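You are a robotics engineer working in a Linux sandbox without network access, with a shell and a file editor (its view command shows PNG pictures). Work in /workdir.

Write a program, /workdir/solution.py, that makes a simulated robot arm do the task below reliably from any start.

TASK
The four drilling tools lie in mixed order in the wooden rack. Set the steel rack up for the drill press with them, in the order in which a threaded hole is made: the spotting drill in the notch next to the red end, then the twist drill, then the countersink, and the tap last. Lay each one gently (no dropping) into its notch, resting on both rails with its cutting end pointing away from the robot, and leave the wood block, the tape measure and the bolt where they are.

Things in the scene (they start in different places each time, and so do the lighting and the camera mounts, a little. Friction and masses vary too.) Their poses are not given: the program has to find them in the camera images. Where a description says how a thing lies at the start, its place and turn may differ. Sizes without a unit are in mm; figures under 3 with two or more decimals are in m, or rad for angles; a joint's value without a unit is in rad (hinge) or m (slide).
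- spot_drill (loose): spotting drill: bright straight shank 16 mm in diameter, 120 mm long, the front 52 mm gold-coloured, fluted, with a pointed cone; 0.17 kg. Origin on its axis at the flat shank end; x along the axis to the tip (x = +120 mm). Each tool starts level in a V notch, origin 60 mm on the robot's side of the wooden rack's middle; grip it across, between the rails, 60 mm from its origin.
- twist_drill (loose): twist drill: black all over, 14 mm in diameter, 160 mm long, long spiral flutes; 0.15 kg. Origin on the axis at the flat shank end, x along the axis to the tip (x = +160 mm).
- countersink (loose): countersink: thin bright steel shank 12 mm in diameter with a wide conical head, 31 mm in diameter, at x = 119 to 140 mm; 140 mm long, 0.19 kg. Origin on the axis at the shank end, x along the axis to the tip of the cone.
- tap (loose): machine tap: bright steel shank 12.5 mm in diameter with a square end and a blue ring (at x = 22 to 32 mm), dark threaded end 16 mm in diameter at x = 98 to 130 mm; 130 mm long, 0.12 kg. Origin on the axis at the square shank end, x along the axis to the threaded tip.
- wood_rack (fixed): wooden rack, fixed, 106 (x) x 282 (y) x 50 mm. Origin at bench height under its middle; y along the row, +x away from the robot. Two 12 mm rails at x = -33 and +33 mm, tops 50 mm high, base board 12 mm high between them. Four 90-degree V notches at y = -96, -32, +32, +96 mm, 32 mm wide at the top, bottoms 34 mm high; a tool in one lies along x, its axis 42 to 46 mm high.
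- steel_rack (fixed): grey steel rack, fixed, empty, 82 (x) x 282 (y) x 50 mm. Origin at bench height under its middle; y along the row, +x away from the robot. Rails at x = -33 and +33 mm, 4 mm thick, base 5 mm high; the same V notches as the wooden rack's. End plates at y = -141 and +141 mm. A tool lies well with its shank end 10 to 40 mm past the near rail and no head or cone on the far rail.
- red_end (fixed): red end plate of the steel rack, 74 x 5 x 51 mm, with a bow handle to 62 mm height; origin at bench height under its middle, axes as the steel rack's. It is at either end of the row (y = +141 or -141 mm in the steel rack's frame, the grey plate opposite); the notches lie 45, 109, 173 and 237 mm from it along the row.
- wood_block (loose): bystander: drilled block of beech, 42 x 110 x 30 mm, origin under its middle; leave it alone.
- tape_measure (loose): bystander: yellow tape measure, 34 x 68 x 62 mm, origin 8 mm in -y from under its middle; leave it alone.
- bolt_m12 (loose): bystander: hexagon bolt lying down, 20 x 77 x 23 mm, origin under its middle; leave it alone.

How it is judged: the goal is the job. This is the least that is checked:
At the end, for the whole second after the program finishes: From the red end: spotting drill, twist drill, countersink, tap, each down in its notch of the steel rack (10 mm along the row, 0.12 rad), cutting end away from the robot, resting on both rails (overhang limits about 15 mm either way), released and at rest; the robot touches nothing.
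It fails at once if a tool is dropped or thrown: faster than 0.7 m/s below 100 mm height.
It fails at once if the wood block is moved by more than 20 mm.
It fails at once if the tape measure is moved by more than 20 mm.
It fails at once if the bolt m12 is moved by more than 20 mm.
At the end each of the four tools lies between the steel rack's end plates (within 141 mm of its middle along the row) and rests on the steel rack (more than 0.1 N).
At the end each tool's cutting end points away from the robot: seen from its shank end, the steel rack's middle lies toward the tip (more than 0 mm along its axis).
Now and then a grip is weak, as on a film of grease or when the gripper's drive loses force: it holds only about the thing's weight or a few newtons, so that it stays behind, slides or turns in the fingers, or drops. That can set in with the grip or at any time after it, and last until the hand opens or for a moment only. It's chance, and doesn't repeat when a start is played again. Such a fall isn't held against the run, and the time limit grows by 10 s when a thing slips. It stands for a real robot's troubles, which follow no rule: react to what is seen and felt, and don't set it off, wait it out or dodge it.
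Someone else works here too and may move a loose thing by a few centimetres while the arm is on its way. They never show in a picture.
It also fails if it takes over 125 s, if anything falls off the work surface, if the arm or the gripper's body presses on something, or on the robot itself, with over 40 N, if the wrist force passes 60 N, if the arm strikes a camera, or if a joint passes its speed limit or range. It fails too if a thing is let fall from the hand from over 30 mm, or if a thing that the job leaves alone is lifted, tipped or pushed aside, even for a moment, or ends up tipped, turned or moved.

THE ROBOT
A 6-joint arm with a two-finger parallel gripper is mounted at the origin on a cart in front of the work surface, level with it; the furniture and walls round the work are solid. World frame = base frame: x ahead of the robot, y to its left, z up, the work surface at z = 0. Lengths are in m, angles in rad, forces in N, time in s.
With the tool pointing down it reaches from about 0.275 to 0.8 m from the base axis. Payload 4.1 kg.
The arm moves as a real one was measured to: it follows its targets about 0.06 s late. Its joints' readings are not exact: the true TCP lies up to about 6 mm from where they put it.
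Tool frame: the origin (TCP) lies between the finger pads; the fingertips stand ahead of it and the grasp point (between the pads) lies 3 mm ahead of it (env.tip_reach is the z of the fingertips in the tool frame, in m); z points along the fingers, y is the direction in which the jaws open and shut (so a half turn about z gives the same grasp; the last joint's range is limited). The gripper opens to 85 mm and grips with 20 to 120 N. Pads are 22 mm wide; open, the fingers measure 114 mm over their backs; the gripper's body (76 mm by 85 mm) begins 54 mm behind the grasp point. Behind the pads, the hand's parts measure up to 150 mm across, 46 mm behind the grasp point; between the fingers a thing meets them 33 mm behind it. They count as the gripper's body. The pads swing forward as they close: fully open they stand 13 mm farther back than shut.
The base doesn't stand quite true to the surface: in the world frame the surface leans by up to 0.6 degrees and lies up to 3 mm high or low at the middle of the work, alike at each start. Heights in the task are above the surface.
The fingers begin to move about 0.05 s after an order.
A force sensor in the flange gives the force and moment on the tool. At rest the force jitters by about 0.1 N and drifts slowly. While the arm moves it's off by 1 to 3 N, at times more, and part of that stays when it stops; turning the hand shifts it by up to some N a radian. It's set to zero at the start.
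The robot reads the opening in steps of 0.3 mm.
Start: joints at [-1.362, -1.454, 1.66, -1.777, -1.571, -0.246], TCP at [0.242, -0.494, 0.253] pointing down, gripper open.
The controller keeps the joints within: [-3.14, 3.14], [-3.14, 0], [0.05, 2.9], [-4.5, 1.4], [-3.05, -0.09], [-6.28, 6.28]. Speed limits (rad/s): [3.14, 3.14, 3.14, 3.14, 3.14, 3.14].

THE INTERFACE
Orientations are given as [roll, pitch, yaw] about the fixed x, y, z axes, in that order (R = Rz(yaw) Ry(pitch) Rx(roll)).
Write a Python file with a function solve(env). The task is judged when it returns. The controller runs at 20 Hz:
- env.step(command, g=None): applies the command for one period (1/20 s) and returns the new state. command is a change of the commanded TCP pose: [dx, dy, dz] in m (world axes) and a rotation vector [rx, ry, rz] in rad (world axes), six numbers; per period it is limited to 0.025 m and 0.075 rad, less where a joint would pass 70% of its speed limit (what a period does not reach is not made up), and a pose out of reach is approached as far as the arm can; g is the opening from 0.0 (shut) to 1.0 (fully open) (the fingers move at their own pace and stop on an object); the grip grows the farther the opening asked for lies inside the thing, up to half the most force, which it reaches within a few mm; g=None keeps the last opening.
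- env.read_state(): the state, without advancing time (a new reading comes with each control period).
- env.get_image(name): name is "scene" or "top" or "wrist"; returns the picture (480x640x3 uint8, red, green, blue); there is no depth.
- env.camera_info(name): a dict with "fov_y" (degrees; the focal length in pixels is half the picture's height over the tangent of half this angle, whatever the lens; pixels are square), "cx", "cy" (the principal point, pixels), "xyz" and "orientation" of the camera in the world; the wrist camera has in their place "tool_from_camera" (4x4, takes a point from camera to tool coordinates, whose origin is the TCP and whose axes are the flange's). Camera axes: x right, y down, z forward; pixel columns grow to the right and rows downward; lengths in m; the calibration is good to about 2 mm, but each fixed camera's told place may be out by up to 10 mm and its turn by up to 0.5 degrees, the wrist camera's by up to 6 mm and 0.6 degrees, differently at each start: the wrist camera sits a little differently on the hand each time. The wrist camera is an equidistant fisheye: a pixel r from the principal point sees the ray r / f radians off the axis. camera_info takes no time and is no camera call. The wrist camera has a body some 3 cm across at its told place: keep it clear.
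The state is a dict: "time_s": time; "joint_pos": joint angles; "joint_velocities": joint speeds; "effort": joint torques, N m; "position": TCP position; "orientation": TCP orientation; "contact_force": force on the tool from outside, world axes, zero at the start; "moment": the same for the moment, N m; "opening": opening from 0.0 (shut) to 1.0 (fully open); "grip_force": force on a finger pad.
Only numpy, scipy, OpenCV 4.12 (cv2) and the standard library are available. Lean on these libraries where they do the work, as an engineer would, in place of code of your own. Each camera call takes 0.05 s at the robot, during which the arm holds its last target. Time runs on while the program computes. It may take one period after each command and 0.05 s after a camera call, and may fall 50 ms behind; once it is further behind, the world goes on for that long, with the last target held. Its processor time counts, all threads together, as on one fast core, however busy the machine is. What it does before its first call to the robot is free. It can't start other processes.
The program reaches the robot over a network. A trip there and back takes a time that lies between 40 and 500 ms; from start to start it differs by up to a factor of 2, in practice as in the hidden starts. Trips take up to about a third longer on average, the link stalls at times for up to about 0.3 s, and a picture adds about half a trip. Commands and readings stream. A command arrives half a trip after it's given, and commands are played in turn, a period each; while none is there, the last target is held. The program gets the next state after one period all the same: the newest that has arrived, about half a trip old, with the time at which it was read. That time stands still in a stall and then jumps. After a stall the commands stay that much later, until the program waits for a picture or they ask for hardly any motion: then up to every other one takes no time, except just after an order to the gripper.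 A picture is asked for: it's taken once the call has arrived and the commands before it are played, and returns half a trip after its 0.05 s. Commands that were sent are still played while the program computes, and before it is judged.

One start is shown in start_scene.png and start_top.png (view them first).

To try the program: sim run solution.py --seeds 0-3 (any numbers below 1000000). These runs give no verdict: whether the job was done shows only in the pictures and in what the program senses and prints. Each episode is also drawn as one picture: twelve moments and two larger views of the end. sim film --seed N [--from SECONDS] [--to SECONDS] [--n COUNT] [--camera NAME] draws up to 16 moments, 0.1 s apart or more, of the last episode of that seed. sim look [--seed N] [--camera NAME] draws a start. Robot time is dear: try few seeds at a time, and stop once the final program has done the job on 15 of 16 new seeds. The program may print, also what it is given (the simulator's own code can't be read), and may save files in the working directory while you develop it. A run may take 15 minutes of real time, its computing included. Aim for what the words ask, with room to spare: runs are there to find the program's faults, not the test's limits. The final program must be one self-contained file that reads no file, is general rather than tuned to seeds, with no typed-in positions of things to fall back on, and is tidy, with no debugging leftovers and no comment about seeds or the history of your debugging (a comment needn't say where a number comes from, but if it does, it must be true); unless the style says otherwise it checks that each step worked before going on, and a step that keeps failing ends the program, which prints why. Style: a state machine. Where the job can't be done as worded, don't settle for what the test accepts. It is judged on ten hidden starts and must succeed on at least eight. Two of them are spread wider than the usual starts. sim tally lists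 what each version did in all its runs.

View /workdir/start_scene.png

View /workdir/start_top.png

```bash
cd /workdir; ls -la; sim --help; sim run --help; sim look --help; sim film --help; nproc; python3 -V
```

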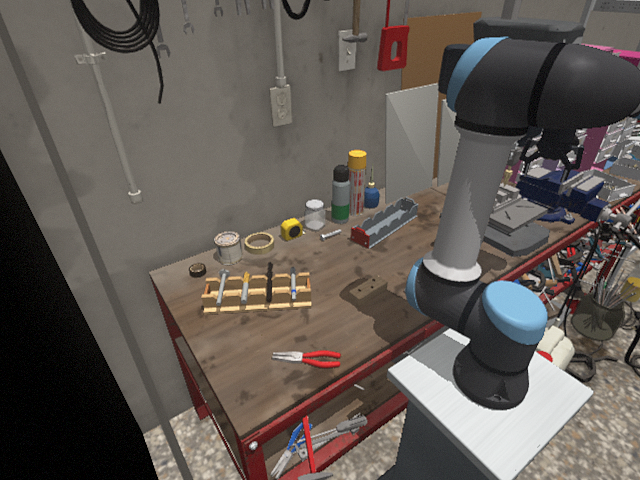

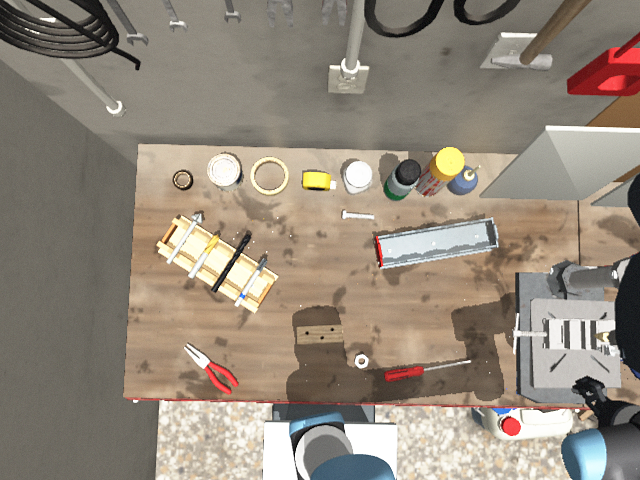

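```text
total 1056
drwxr-xr-x  3 agent agent   4096 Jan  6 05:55 .
drwxr-xr-x 23 root  root    4096 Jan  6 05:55 ..
drwxr-xr-x  2 agent agent   4096 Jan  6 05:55 pics
-rw-r--r--  1 agent agent 541443 Jan  1  1970 start_scene.png
-rw-r--r--  1 agent agent 524202 Jan  1  1970 start_top.png
usage: sim [-h] {run,look,film,tally} ...

positional arguments:
  {run,look,film,tally}

options:
  -h, --help            show this help message and exit
usage: sim run [-h] [--seeds SEEDS] [--film] program

positional arguments:
  program

options:
  -h, --help     show this help message and exit
  --seeds SEEDS
  --film
usage: sim look [-h] [--seed SEED] [--camera CAMERA]

options:
  -h, --help       show this help message and exit
  --seed SEED
  --camera CAMERA
usage: sim film [-h] [--seed SEED] [--from START] [--to STOP] [--n N]
                [--camera CAMERA]

options:
  -h, --help       show this help message and exit
  --seed SEED
  --from START
  --to STOP
  --n N
  --camera CAMERA
4
Python 3.13.15
```

```bash
cd /workdir; ls pics; sim tally; for s in 1 2 3 4 5 6; do sim look --seed $s --camera top; done; sim look --seed 1 --camera wrist; ls pics
```

```text
no runs yet
picture: /workdir/pics/look_1.png
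picture: /workdir/pics/look_2.png
picture: /workdir/pics/look_3.png
picture: /workdir/pics/look_4.png
picture: /workdir/pics/look_5.png
picture: /workdir/pics/look_6.png
picture: /workdir/pics/look_7.png
look_1.png
look_2.png
look_3.png
look_4.png
look_5.png
look_6.png
look_7.png
```

```bash
cd /workdir; python3 -c "
import cv2,numpy as np
I=[cv2.imread(f'pics/look_{i}.png') for i in range(1,8)]
print([i.shape for i in I])
cv2.imwrite('m.png',np.vstack([np.hstack(I[0:2]),np.hstack(I[2:4]),np.hstack(I[4:6])]))"
```

View /workdir/m.png

View /workdir/pics/look_7.png

```text
[(480, 640, 3), (480, 640, 3), (480, 640, 3), (480, 640, 3), (480, 640, 3), (480, 640, 3), (480, 640, 3)]
```

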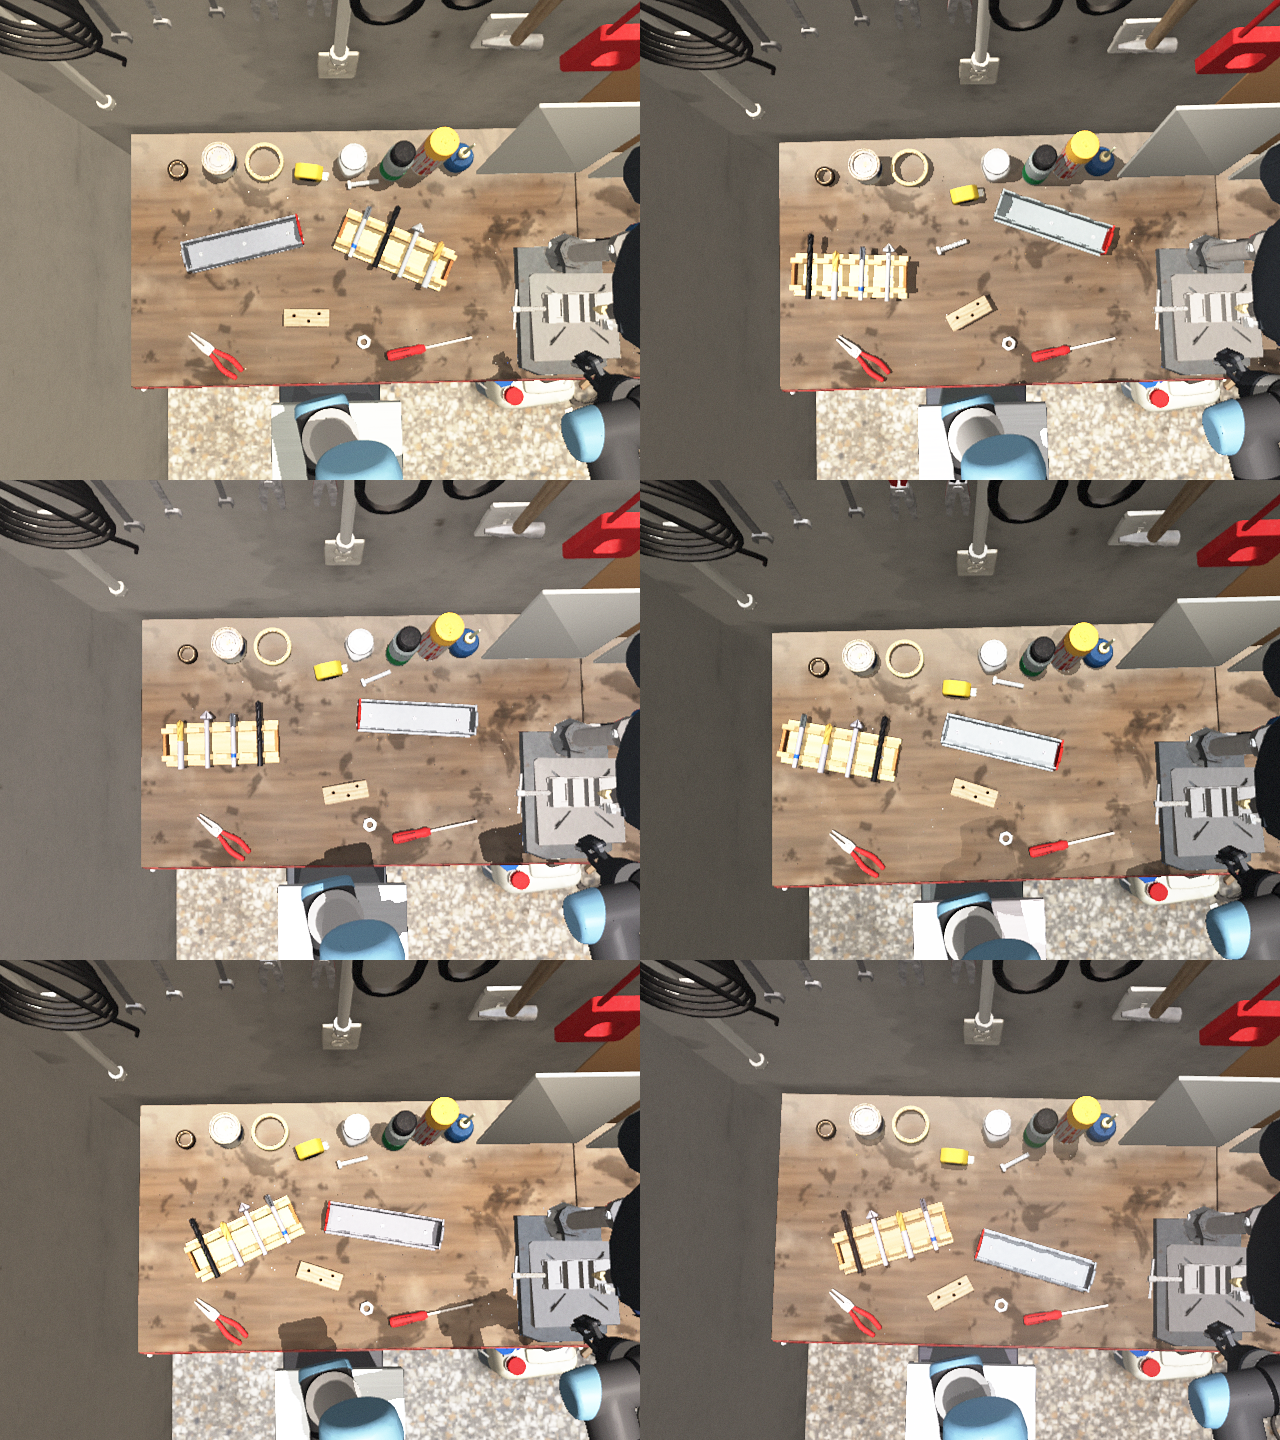

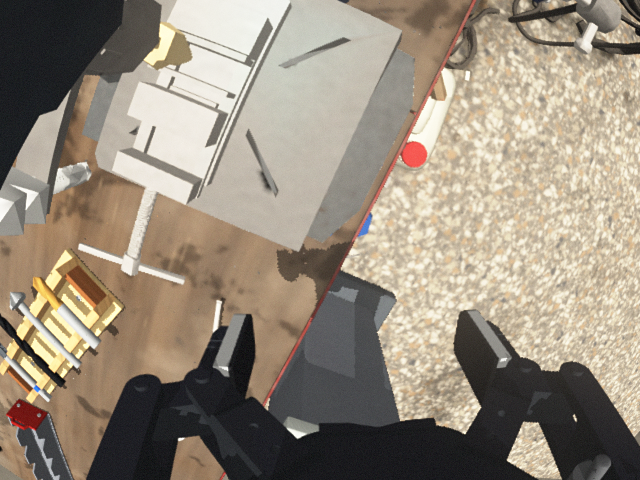

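```bash
cd /workdir; mkdir -p data; cat > probe0.py <<'E'
import numpy as np, pickle, time
def solve(env):
    s=env.read_state(); print(s, env.tip_reach, [a for a in dir(env) if not a.startswith('_')])
    for n in ('scene','top','wrist'): print(n, env.camera_info(n))
    for n in ('scene','top','wrist'):
        env.get_image(n); print(env.read_state()['time_s'])
    for i in range(5): print(env.step([0]*6)['time_s'])
E
sim run probe0.py --seeds 1
```

```text
seed 1: ran (2.01 s)
  peaks (forces smoothed over 0.04 s; joint_speed as a share of its limit): {'wrist_N': 0.02, 'joint_speed': 0.0}
  printed:
    {'time_s': 0.0, 'joint_pos': array([-1.362096, -1.4535  ,  1.659996, -1.777296, -1.5708  , -0.246096]), 'joint_velocities': array([-0.00026871,  0.0003449 , -0.00061417, -0.00065796,  0.00183095,
            0.00093977]), 'effort': array([-2.78576239e-01, -2.75992662e+01, -2.27096436e+01, -2.53069112e+00,
           -8.91648224e-03,  9.75495961e-03]), 'position': array([ 0.24160785, -0.4940722 ,  0.25330766]), 'orientation': array([ 3.14158820e+00, -2.66767054e-06, -1.11600000e+00]), 'contact_force': array([0., 0., 0.]), 'moment': array([0.00967672, 0.00645077, 0.00364629]), 'grip_force': 0.0, 'opening': 1.000327868852459} 0.022 ['MotionError', 'camera_info', 'get_image', 'read_state', 'step', 'tip_reach']
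    scene {'fov_y': 63.46701485738363, 'cx': 320.80582517578347, 'cy': 246.12489589493822, 'xyz': array([-0.21519555,  0.58786844,  0.70500193]), 'orientation': array([-2.17526574,  0.01546603, -2.17017653])}
    top {'fov_y': 46.9601304198966, 'cx': 318.7044619866082, 'cy': 244.84121070242662, 'xyz': array([0.45423029, 0.04445826, 1.36242848]), 'orientation': array([-3.08507785e+00,  2.88555896e-03, -1.58994982e+00])}
    wrist {'fov_y': 65.70646984690485, 'cx': 321.65053343877383, 'cy': 236.78923371574012, 'tool_from_camera': array([[ 1.04175393e-03, -9.47403070e-01, -3.20041149e-01,
             8.19425502e-02],
           [ 9.99999451e-01,  1.02268938e-03,  2.27640395e-04,
            -1.71312652e-02],
           [ 1.11635476e-04, -3.20041211e-01,  9.47403616e-01,
            -1.20538270e-01],
           [ 0.00000000e+00,  0.00000000e+00,  0.00000000e+00,
             1.00000000e+00]])}
    0.1167
    0.2583
    0.4
    0.45
    0.5
    0.5417
    0.6
    0.65
seed 1 drawn, picture: /workdir/pics/film_1_1.png
1 run
```

```bash
cd /workdir; mkdir -p tops; for s in $(seq 10 49); do p=$(sim look --seed $s --camera top | sed 's/picture: //'); mv $p tops/$s.png; done; for i in 1 2 3 4 5 6; do cp pics/look_$i.png tops/$i.png; done; cp start_top.png tops/0.png; python3 -c "
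import cv2,numpy as np
I=[cv2.resize(cv2.imread(f'tops/{i}.png')[110:410,110:590],None,fx=.7,fy=.7,interpolation=cv2.INTER_AREA) for i in range(10,50)]
cv2.imwrite('m.png',np.vstack([np.hstack(I[k:k+5]) for k in range(0,40,5)]))"; sim look --seed 2 --camera scene
```

View /workdir/m.png

```text
picture: /workdir/pics/look_48.png
```

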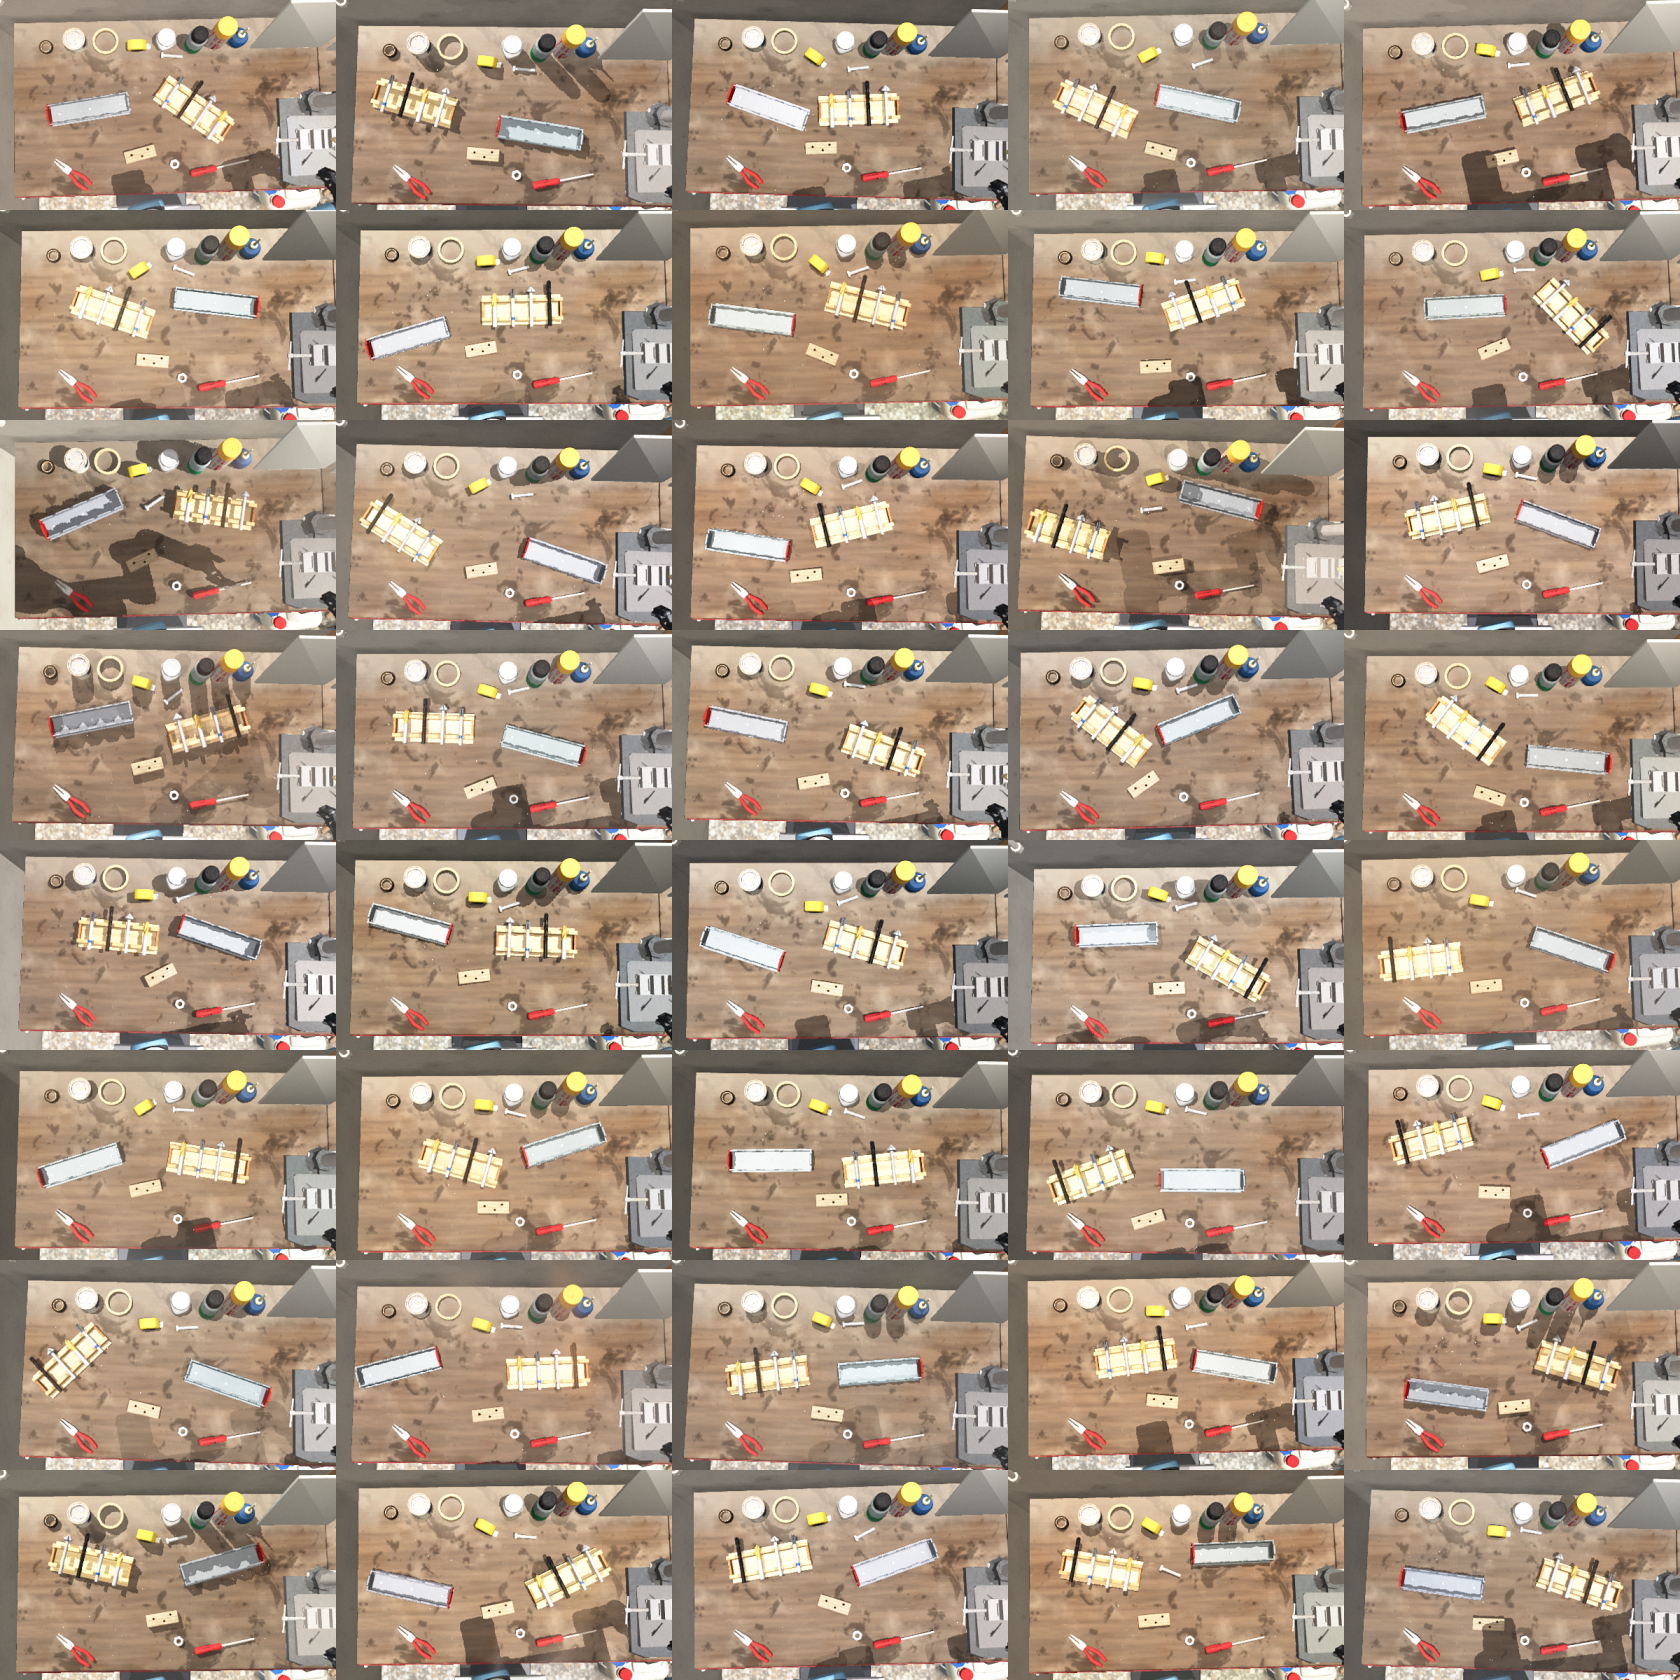

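```bash
cd /workdir; cat > base.py <<'E'
import cv2
import numpy as np
from scipy.spatial.transform import Rotation

cv2.setNumThreads(1)
DT = 0.05

def frame(xyz, rpy=(0, 0, 0)):
    T = np.eye(4)
    T[:3, :3] = Rotation.from_euler("xyz", rpy).as_matrix()
    T[:3, 3] = xyz
    return T

def apply(T, points):
    return np.asarray(points) @ T[:3, :3].T + T[:3, 3]

def wrap(a):
    return (a + np.pi) % (2 * np.pi) - np.pi

class View:
    def __init__(self, image, info, hand=None):
        self.image = image
        self.fisheye = hand is not None
        self.hand = hand
        self.pose = hand @ info["tool_from_camera"] if self.fisheye else frame(info["xyz"], info["orientation"])
        self.focal = image.shape[0] / 2 / np.tan(np.radians(info["fov_y"]) / 2)
        self.centre = np.array([info["cx"], info["cy"]])

    def project(self, points):
        p = (np.asarray(points) - self.pose[:3, 3]) @ self.pose[:3, :3]
        if self.fisheye:
            r = np.hypot(p[..., 0], p[..., 1]) + 1e-9
            scale = np.arctan2(r, p[..., 2]) / r
        else:
            scale = 1 / p[..., 2]
        return p[..., :2] * (self.focal * scale)[..., None] + self.centre

    def plan(self, T, xs, ys, z):
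        X, Y = np.meshgrid(xs, ys, indexing="ij")
        uv = self.project(apply(T, np.stack([X, Y, np.full_like(X, z)], -1)))
        return cv2.remap(self.image, uv.astype(np.float32), None, cv2.INTER_LINEAR)

def box_kernel(yaw, boxes, cell, half):
    g = np.arange(-half, half + 1) * cell
    X, Y = np.meshgrid(g, g, indexing="ij")
    u, v = X * np.cos(yaw) + Y * np.sin(yaw), Y * np.cos(yaw) - X * np.sin(yaw)
    return [((abs(u) < w / 2) & (abs(v - y) < l / 2)).astype(np.float32) for w, l, y in boxes]

def find_racks(view):
    cell = 0.004
    xs, ys = np.arange(0.22, 0.82, cell), np.arange(-0.52, 0.56, cell)
    r, g, b = cv2.split(view.plan(np.eye(4), xs, ys, 0.03).astype(np.float32) + 1)
    warmth = (r - b) / (r + b)
    grey = ((warmth < 0.07) & (warmth > -0.2)).astype(np.float32)
    pine = ((warmth > 0.07) & (g - b > 0.62 * (r - b))).astype(np.float32)
    red = ((r > 1.9 * g) & (r > 1.9 * b)).astype(np.float32)
    def mean(m, k): return cv2.filter2D(m, -1, k / k.sum(), borderType=cv2.BORDER_CONSTANT)
    wood, steel = [], []
    for yaw in np.radians(np.arange(-75, 76, 3)):
        wi, wo, si, so, e1, e2 = box_kernel(yaw, [(.106,.282,0),(.14,.32,0),(.082,.282,0),(.12,.32,0),(.074,.024,.141),(.074,.024,-.141)], cell, 45)
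        s = mean(pine, wi) - mean(pine, wo - wi)
        i, j = np.unravel_index(s.argmax(), s.shape); wood.append((s[i, j], xs[i], ys[j], yaw))
        ends = mean(red, e1) - mean(red, e2)
        s = mean(grey, si) - mean(grey, so - si) + np.minimum(abs(ends), .15)*2
        i, j = np.unravel_index(s.argmax(), s.shape); steel.append((s[i, j], xs[i], ys[j], yaw, ends[i, j]))
    return max(wood), max(steel)
E
cat > t1.py <<'E'
from base import *
import glob,time
info={'fov_y': 46.96, 'cx': 318.7, 'cy': 244.8, 'xyz': [0.45423029, 0.04445826, 1.36242848], 'orientation': [-3.08507785e+00,  2.88555896e-03, -1.58994982e+00]}
out=[]
for s in list(range(7))+list(range(10,50)):
    im=cv2.imread(f'tops/{s}.png'); v=View(im[...,::-1].copy(),info)
    t=time.process_time(); w,st=find_racks(v); print(s,np.round(w,2),np.round(st,2),round(time.process_time()-t,2))
    for q,hw in((w,.053),(st,.041)):
        P=apply(frame([q[1],q[2],.03],[0,0,q[3]]),[[-hw,-.141,0],[hw,-.141,0],[hw,.141,0],[-hw,.141,0]])
        cv2.polylines(im,[v.project(P).round().astype(np.int32)],True,(0,255,0))
    out.append(cv2.resize(im[140:360,120:540],None,fx=.7,fy=.7,interpolation=cv2.INTER_AREA))
cv2.imwrite('m.png',np.vstack([np.hstack(out[k:k+5]) for k in range(0,45,5)]))
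E
python3 t1.py
```

View /workdir/m.png

View /workdir/pics/film_1_1.png

```text
0 [ 0.38  0.76 -0.32  0.37] [ 1.24  0.53 -0.24  0.16  0.38] 1.25
1 [ 0.59  0.52 -0.14 -0.42] [ 1.25  0.54  0.24  0.21 -0.23] 1.07
2 [ 0.32  0.46  0.31 -0.05] [ 1.22  0.58 -0.18 -0.37 -0.55] 1.12
3 [0.56 0.49 0.29 0.  ] [ 1.23  0.54 -0.2  -0.05  0.24] 1.12
4 [ 0.48  0.48  0.34 -0.21] [ 1.26  0.49 -0.05 -0.26 -0.37] 0.85
5 [0.3  0.45 0.23 0.42] [ 1.24  0.48 -0.11 -0.16  0.25] 0.8
6 [0.59 0.45 0.21 0.26] [ 1.26  0.39 -0.14 -0.31  0.23] 0.78
10 [ 0.32  0.48 -0.12 -0.63] [1.22 0.48 0.24 0.16 0.51] 0.74
11 [ 0.46  0.51  0.28 -0.31] [ 1.22  0.39 -0.15 -0.16  0.27] 0.89
12 [ 0.4   0.48 -0.1   0.  ] [ 1.23  0.49  0.22 -0.37  0.54] 0.83
13 [ 0.52  0.49  0.25 -0.42] [ 1.24  0.5  -0.1  -0.21  0.22] 0.94
14 [ 0.51  0.51 -0.18  0.31] [1.22 0.46 0.2  0.16 0.49] 1.2
15 [ 0.4   0.51  0.16 -0.37] [ 1.22  0.53 -0.19 -0.16 -0.44] 1.19
16 [ 0.42  0.51 -0.09  0.  ] [1.22 0.42 0.3  0.26 0.6 ] 1.23
17 [ 0.61  0.52 -0.12 -0.26] [ 1.24  0.48  0.28 -0.16 -0.27] 1.2
18 [ 0.32  0.53 -0.12  0.31] [ 1.22  0.58  0.24 -0.16 -0.29] 1.26
19 [ 0.34  0.48 -0.23 -0.84] [ 1.24  0.52  0.14  0.05 -0.27] 1.19
20 [ 0.45  0.54 -0.19 -0.16] [1.22 0.54 0.27 0.37 0.56] 1.2
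21 [ 0.35  0.48  0.33 -0.58] [ 1.24  0.36 -0.24 -0.37  0.34] 1.15
22 [ 0.32  0.5  -0.07  0.21] [ 1.24  0.43  0.3  -0.16 -0.32] 1.14
23 [ 0.6   0.47  0.35 -0.31] [ 1.22  0.58 -0.17 -0.26 -0.52] 1.02
24 [0.36 0.52 0.2  0.21] [ 1.24  0.49 -0.19 -0.37  0.22] 0.82
25 [ 0.21  0.52 -0.16  0.21] [1.23 0.55 0.23 0.16 0.49] 1.0
26 [ 0.35  0.52  0.22 -0.05] [ 1.22  0.45 -0.16 -0.26 -0.49] 0.94
27 [ 0.34  0.44 -0.18 -0.37] [ 1.22  0.54  0.29 -0.21  0.59] 0.95
28 [ 0.42  0.51  0.2  -0.68] [ 1.24  0.54 -0.11  0.37  0.29] 0.95
29 [ 0.37  0.51  0.13 -0.63] [ 1.23  0.4  -0.21 -0.1  -0.64] 0.99
30 [ 0.48  0.53  0.14 -0.1 ] [ 1.24  0.51 -0.21 -0.37  0.28] 1.11
31 [ 0.34  0.76 -0.32  0.  ] [ 1.24  0.57  0.3  -0.26 -0.32] 1.26
32 [ 0.34  0.49 -0.11 -0.31] [ 1.23  0.49  0.32 -0.31 -0.32] 1.27
33 [ 0.45  0.4  -0.2  -0.52] [1.22 0.53 0.17 0.   0.6 ] 1.23
34 [0.45 0.44 0.29 0.1 ] [ 1.22  0.48 -0.22 -0.37 -0.27] 1.26
35 [ 0.47  0.46 -0.16 -0.16] [1.22 0.46 0.27 0.26 0.23] 1.03
36 [ 0.66  0.47  0.12 -0.31] [ 1.22  0.53 -0.24  0.31  0.34] 0.89
37 [ 0.43  0.44 -0.18  0.1 ] [1.22 0.48 0.21 0.   0.47] 0.93
38 [0.41 0.42 0.27 0.31] [ 1.23  0.4  -0.12  0.    0.25] 0.89
39 [0.43 0.54 0.25 0.26] [ 1.24  0.53 -0.28  0.37  0.36] 1.01
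40 [0.31 0.52 0.3  0.73] [ 1.24  0.42 -0.22 -0.37 -0.49] 1.16
41 [ 0.29  0.46 -0.18  0.  ] [ 1.2   0.49  0.34  0.21 -0.3 ] 1.04
42 [0.45 0.46 0.22 0.1 ] [ 1.25  0.47 -0.16  0.05 -0.38] 1.09
43 [0.52 0.52 0.11 0.1 ] [ 1.22  0.48 -0.24 -0.21  0.37] 1.14
44 [ 0.57  0.48 -0.26 -0.31] [ 1.24  0.4   0.2  -0.16  0.47] 1.04
45 [ 0.63  0.54  0.24 -0.21] [ 1.23  0.52 -0.21  0.26 -0.63] 1.06
46 [ 0.34  0.48 -0.25  0.42] [ 1.23  0.45  0.3  -0.21 -0.32] 0.81
47 [0.28 0.54 0.22 0.16] [ 1.23  0.54 -0.22  0.31  0.23] 0.9
48 [ 0.37  0.52  0.23 -0.16] [ 1.2   0.56 -0.23  0.05  0.33] 0.82
49 [ 0.28  0.45 -0.26 -0.37] [ 1.26  0.47  0.21 -0.16  0.54] 0.98
```

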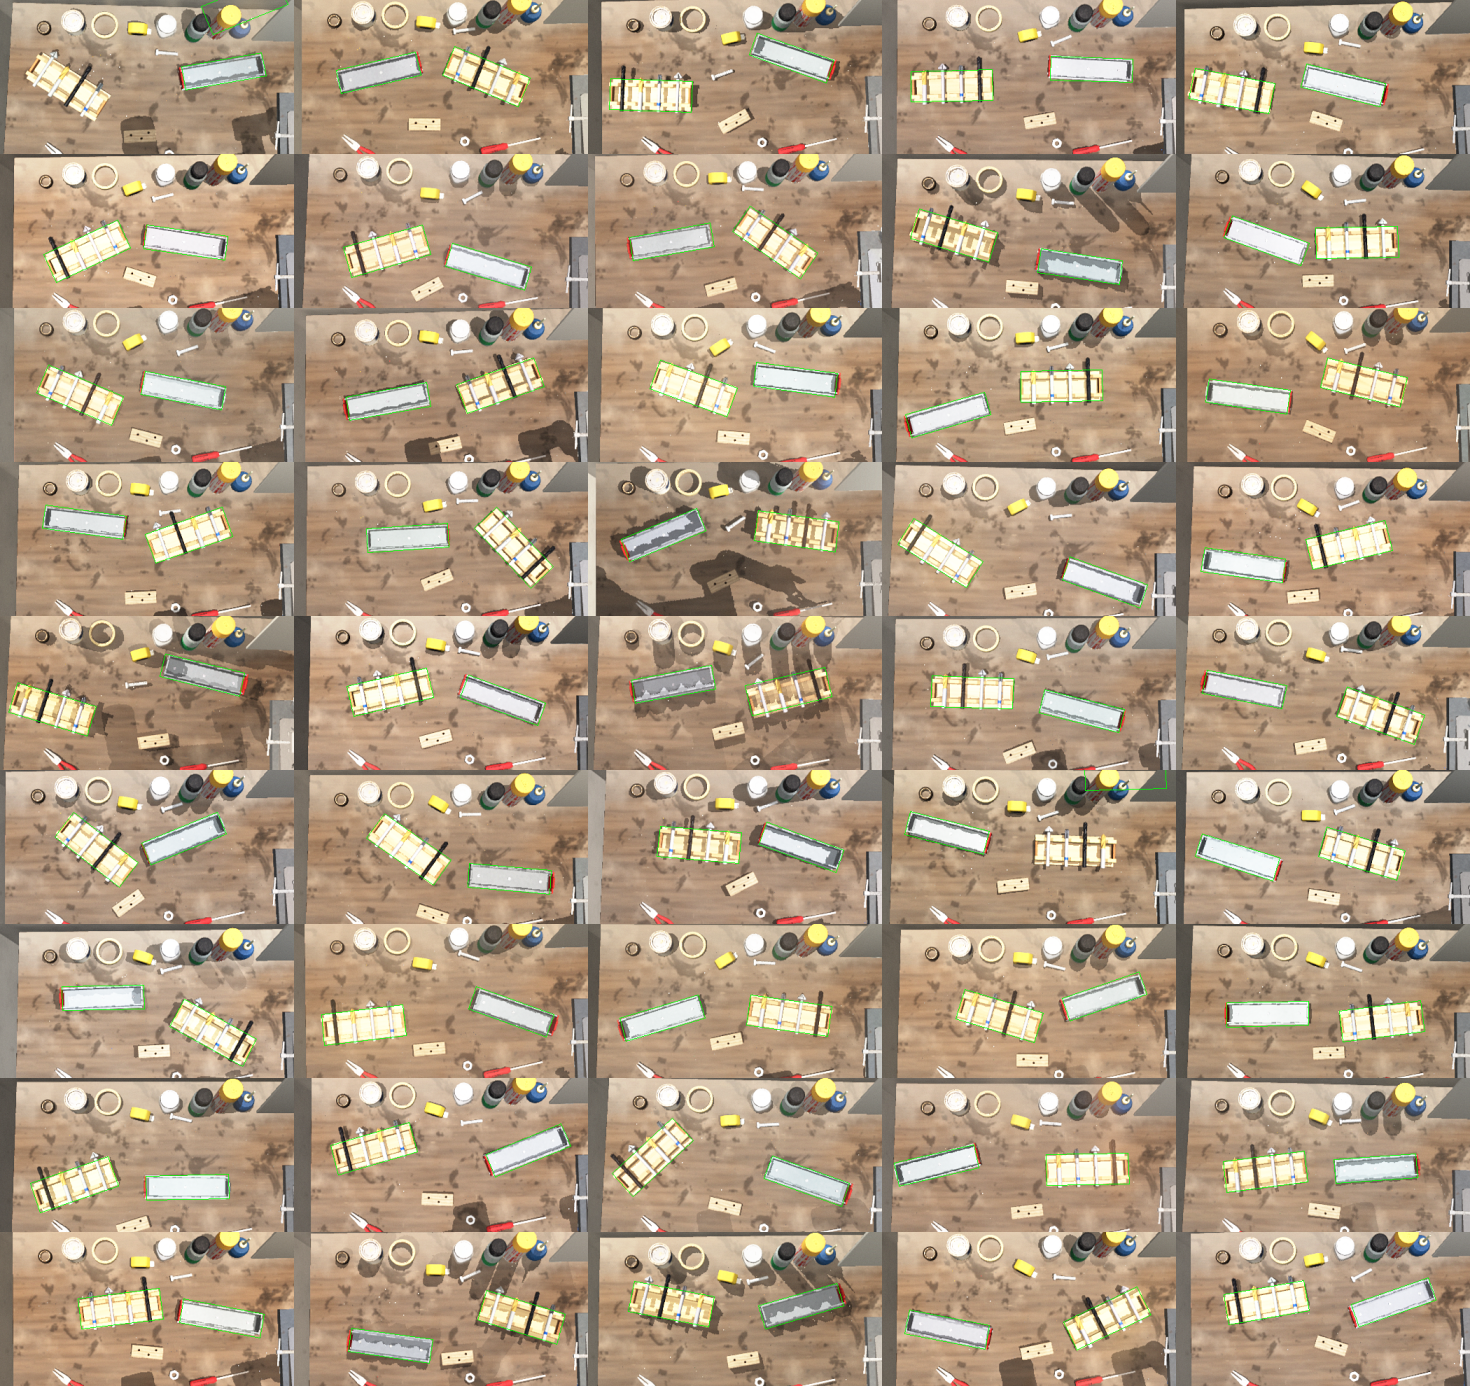

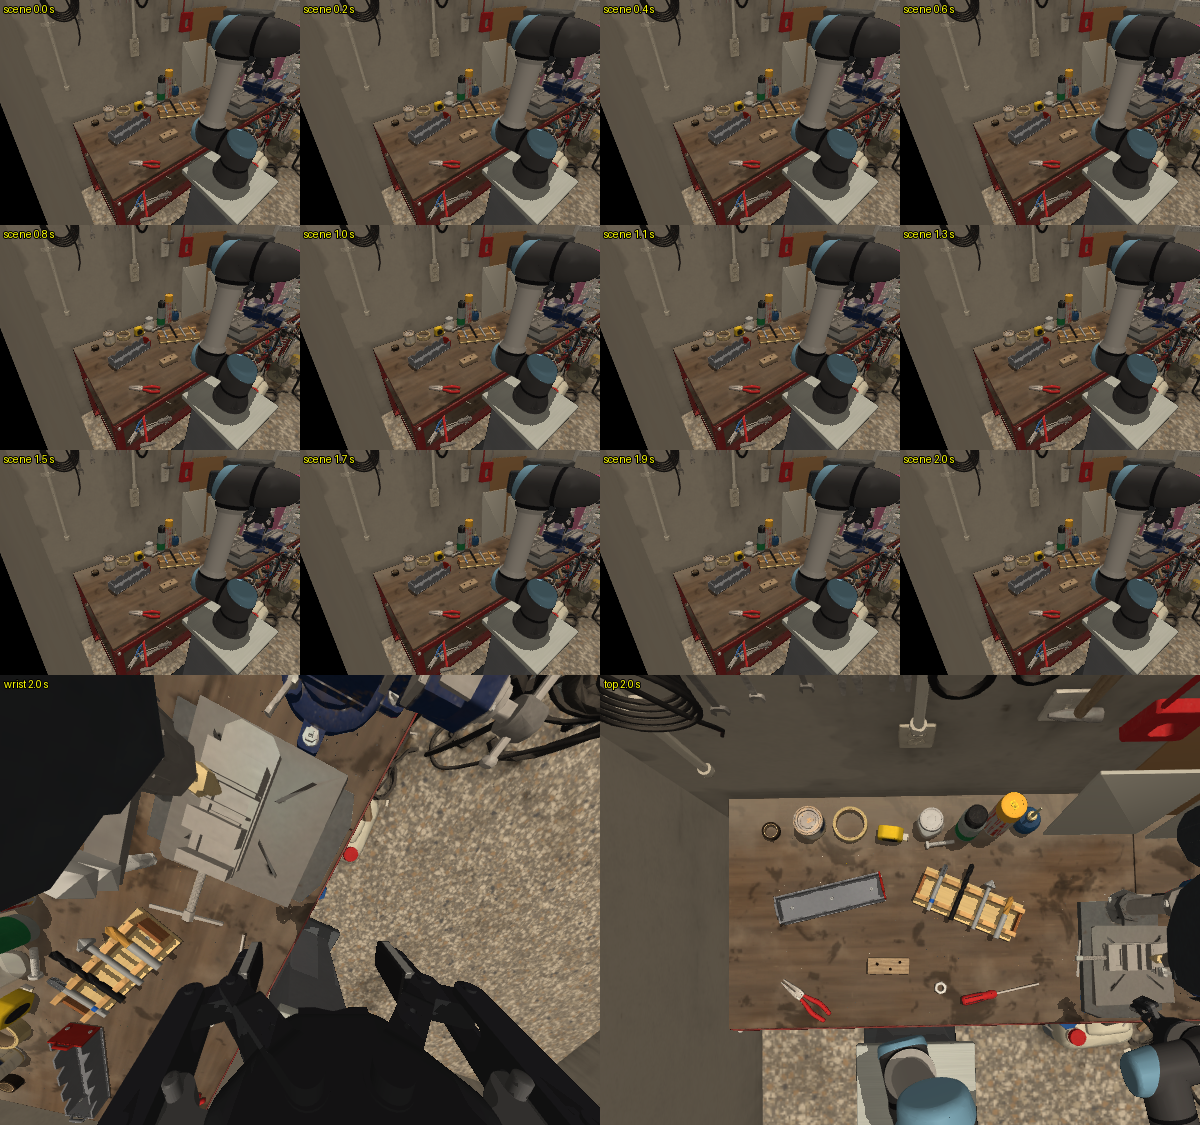

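```bash
cd /workdir; python3 - <<'E'
s=open('base.py').read()
s=s[:s.index('def box_kernel')]
s+='''
def find_racks(view):
    cell = 0.004
    xs, ys = np.arange(0.22, 0.76, cell), np.arange(-0.48, 0.54, cell)
    r, g, b = cv2.split(view.plan(np.eye(4), xs, ys, 0.03).astype(np.float32) + 1)
    warmth = (r - b) / (r + b)
    grey = ((warmth < 0.07) & (warmth > -0.2)).astype(np.float32)
    red = ((r > 1.9 * g) & (r > 1.9 * b)).astype(np.float32)
    yellowish = (warmth > 0.07) & (g - b > 0.62 * (r - b))
    pine = (yellowish | (g > 1.45 * np.median(g))).astype(np.float32)
    X, Y = np.meshgrid(*[np.arange(-44, 45) * cell] * 2, indexing="ij")
    def box(yaw, width, length, y=0.0):
        u, v = X * np.cos(yaw) + Y * np.sin(yaw), Y * np.cos(yaw) - X * np.sin(yaw)
        return ((abs(u) < width / 2) & (abs(v - y) < length / 2)).astype(np.float32)
    def contrast(mask, plus, minus):
        return cv2.filter2D(mask, -1, plus / plus.sum() - minus / minus.sum(), borderType=cv2.BORDER_CONSTANT)
    def outline(mask, yaw, width):
        inner = box(yaw, width, 0.282)
        return contrast(mask, inner, box(yaw, width + 0.036, 0.318) - inner)
    yaws = np.radians(np.arange(-72, 73, 6))
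    steel = []
    for yaw in yaws:
        ends = contrast(red, box(yaw, .074, .024, .141), box(yaw, .074, .024, -.141))
        _, score, _, (j, i) = cv2.minMaxLoc(outline(grey, yaw, 0.082) + 2 * np.minimum(abs(ends), 0.15))
        steel.append((score, xs[i], ys[j], yaw, ends[i, j]))
    steel = max(steel)
    dx, dy = np.meshgrid(xs - steel[1], ys - steel[2], indexing="ij")
    c, s = np.cos(steel[3]), np.sin(steel[3])
    pine[(abs(c * dx + s * dy) < 0.05) & (abs(c * dy - s * dx) < 0.15)] = 0
    wood = []
    for yaw in yaws:
        _, score, _, (j, i) = cv2.minMaxLoc(outline(pine, yaw, 0.106))
        wood.append((score, xs[i], ys[j], yaw))
    return max(wood), steel

class Arm:
    def __init__(self, env):
        self.env = env
        self.state = env.read_state()
        self.target = np.append(self.state["position"], self.state["orientation"][2])
        self.log=[]
    def step(self, delta=(0,0,0,0), g=None):
        self.state = self.env.step([*delta[:3], 0, 0, delta[3]], g)
        self.target = self.target + delta
        self.log.append((self.target.copy(), self.state))
    def wait(self, t, g=None):
        for _ in range(round(t/DT)): self.step(g=g)
    def move(self, goal, speed=0.3, g=None):
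        start = self.target.copy(); d = np.asarray(goal) - start
        dist=np.linalg.norm(d[:3])
        T = max(1.57*dist/speed, 1.57*abs(d[3])/1.2, np.sqrt(5*dist/1.5), .1)
        n = int(np.ceil(T/DT))
        for k in range(1, n+1):
            self.step(start + d*(1-np.cos(np.pi*k/n))/2 - self.target, g)
'''
open('base.py','w').write(s)
E
python3 t1.py | awk '{print}' | cut -c1-80 | column -c 200
cat base.py > probe1.py; cat >> probe1.py <<'E'
import pickle
def solve(env):
    a=Arm(env); D={'info':{n:env.camera_info(n) for n in('top','scene','wrist')},'shots':[]}
    def shot(tag,cams=('wrist',)):
        a.wait(.25)
        for c in cams:
            im=env.get_image(c); D['shots'].append((tag,c,im,env.read_state()))
    shot('start',('top','scene','wrist'))
    w,s=find_racks(View(D['shots'][0][2],D['info']['top'])); print(w,s); D['w']=w; D['s']=s
    def at(q,x,y,z): return [*apply(frame([q[1],q[2],0],[0,0,q[3]]),[x,y,z]),q[3]-np.pi]
    a.move([.27,-.28,.26,-1.116])
    a.move(at(s,0,0,.22)); shot('s_hi',('wrist','top','scene'))
    for y in(-.096,.032):
        a.move(at(s,0,y,.12)); shot('s_lo')
    a.move(at(s,0,0,.2))
    a.move(at(w,0,0,.22)); shot('w_hi')
    for y in(-.096,-.032,.032,.096):
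        a.move(at(w,0,y,.12)); shot('w_lo')
    a.wait(.8,.55); shot('half')
    a.wait(.8,0); shot('shut')
    a.wait(1,1)
    D['log']=a.log
    pickle.dump(D,open('data/p1_%d.pkl'%int(D['info']['top']['cx']*1000),'wb')); print(int(D['info']['top']['cx']*1000))
E
sim run probe1.py --seeds 0,20,25 || sim run probe1.py --seeds 0
```

```text
seed 0: ran (19.14 s, 0.14 s of it while the program computed)
  peaks (forces smoothed over 0.04 s; joint_speed as a share of its limit): {'wrist_N': 1.64, 'joint_speed': 0.49}
  printed:
    (0.6642119884490967, np.float64(0.5560000000000003), np.float64(0.1840000000000006), np.float64(-0.3141592653589793)) (1.206407904624939, np.float64(0.5760000000000003), np.float64(-0.20799999999999974), np.float64(0.20943951023931956), np.float32(0.35714287))
    318704
seed 20: ran (20.12 s, 0.12 s of it while the program computed)
  peaks (forces smoothed over 0.04 s; joint_speed as a share of its limit): {'wrist_N': 1.63, 'joint_speed': 0.5}
  printed:
    (0.5152466297149658, np.float64(0.5600000000000003), np.float64(-0.22799999999999976), np.float64(-0.20943951023931956)) (1.207234501838684, np.float64(0.5560000000000003), np.float64(0.24400000000000066), np.float64(0.4188790204786391), np.float32(0.4954955))
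    318704
seed 25: ran (19.18 s, 0.11 s of it while the program computed)
  peaks (forces smoothed over 0.04 s; joint_speed as a share of its limit): {'wrist_N': 1.63, 'joint_speed': 0.55}
  printed:
    (0.32501745223999023, np.float64(0.5320000000000003), np.float64(-0.18799999999999972), np.float64(0.3141592653589793)) (1.2532235383987427, np.float64(0.5520000000000003), np.float64(0.21600000000000064), np.float64(0.20943951023931956), np.float32(0.4464286))
    318704
seed 0 drawn, picture: /workdir/pics/film_4_0.png
seed 20 drawn, picture: /workdir/pics/film_4_20.png
seed 25 drawn, picture: /workdir/pics/film_4_25.png
3 run
bash: column: command not found
```

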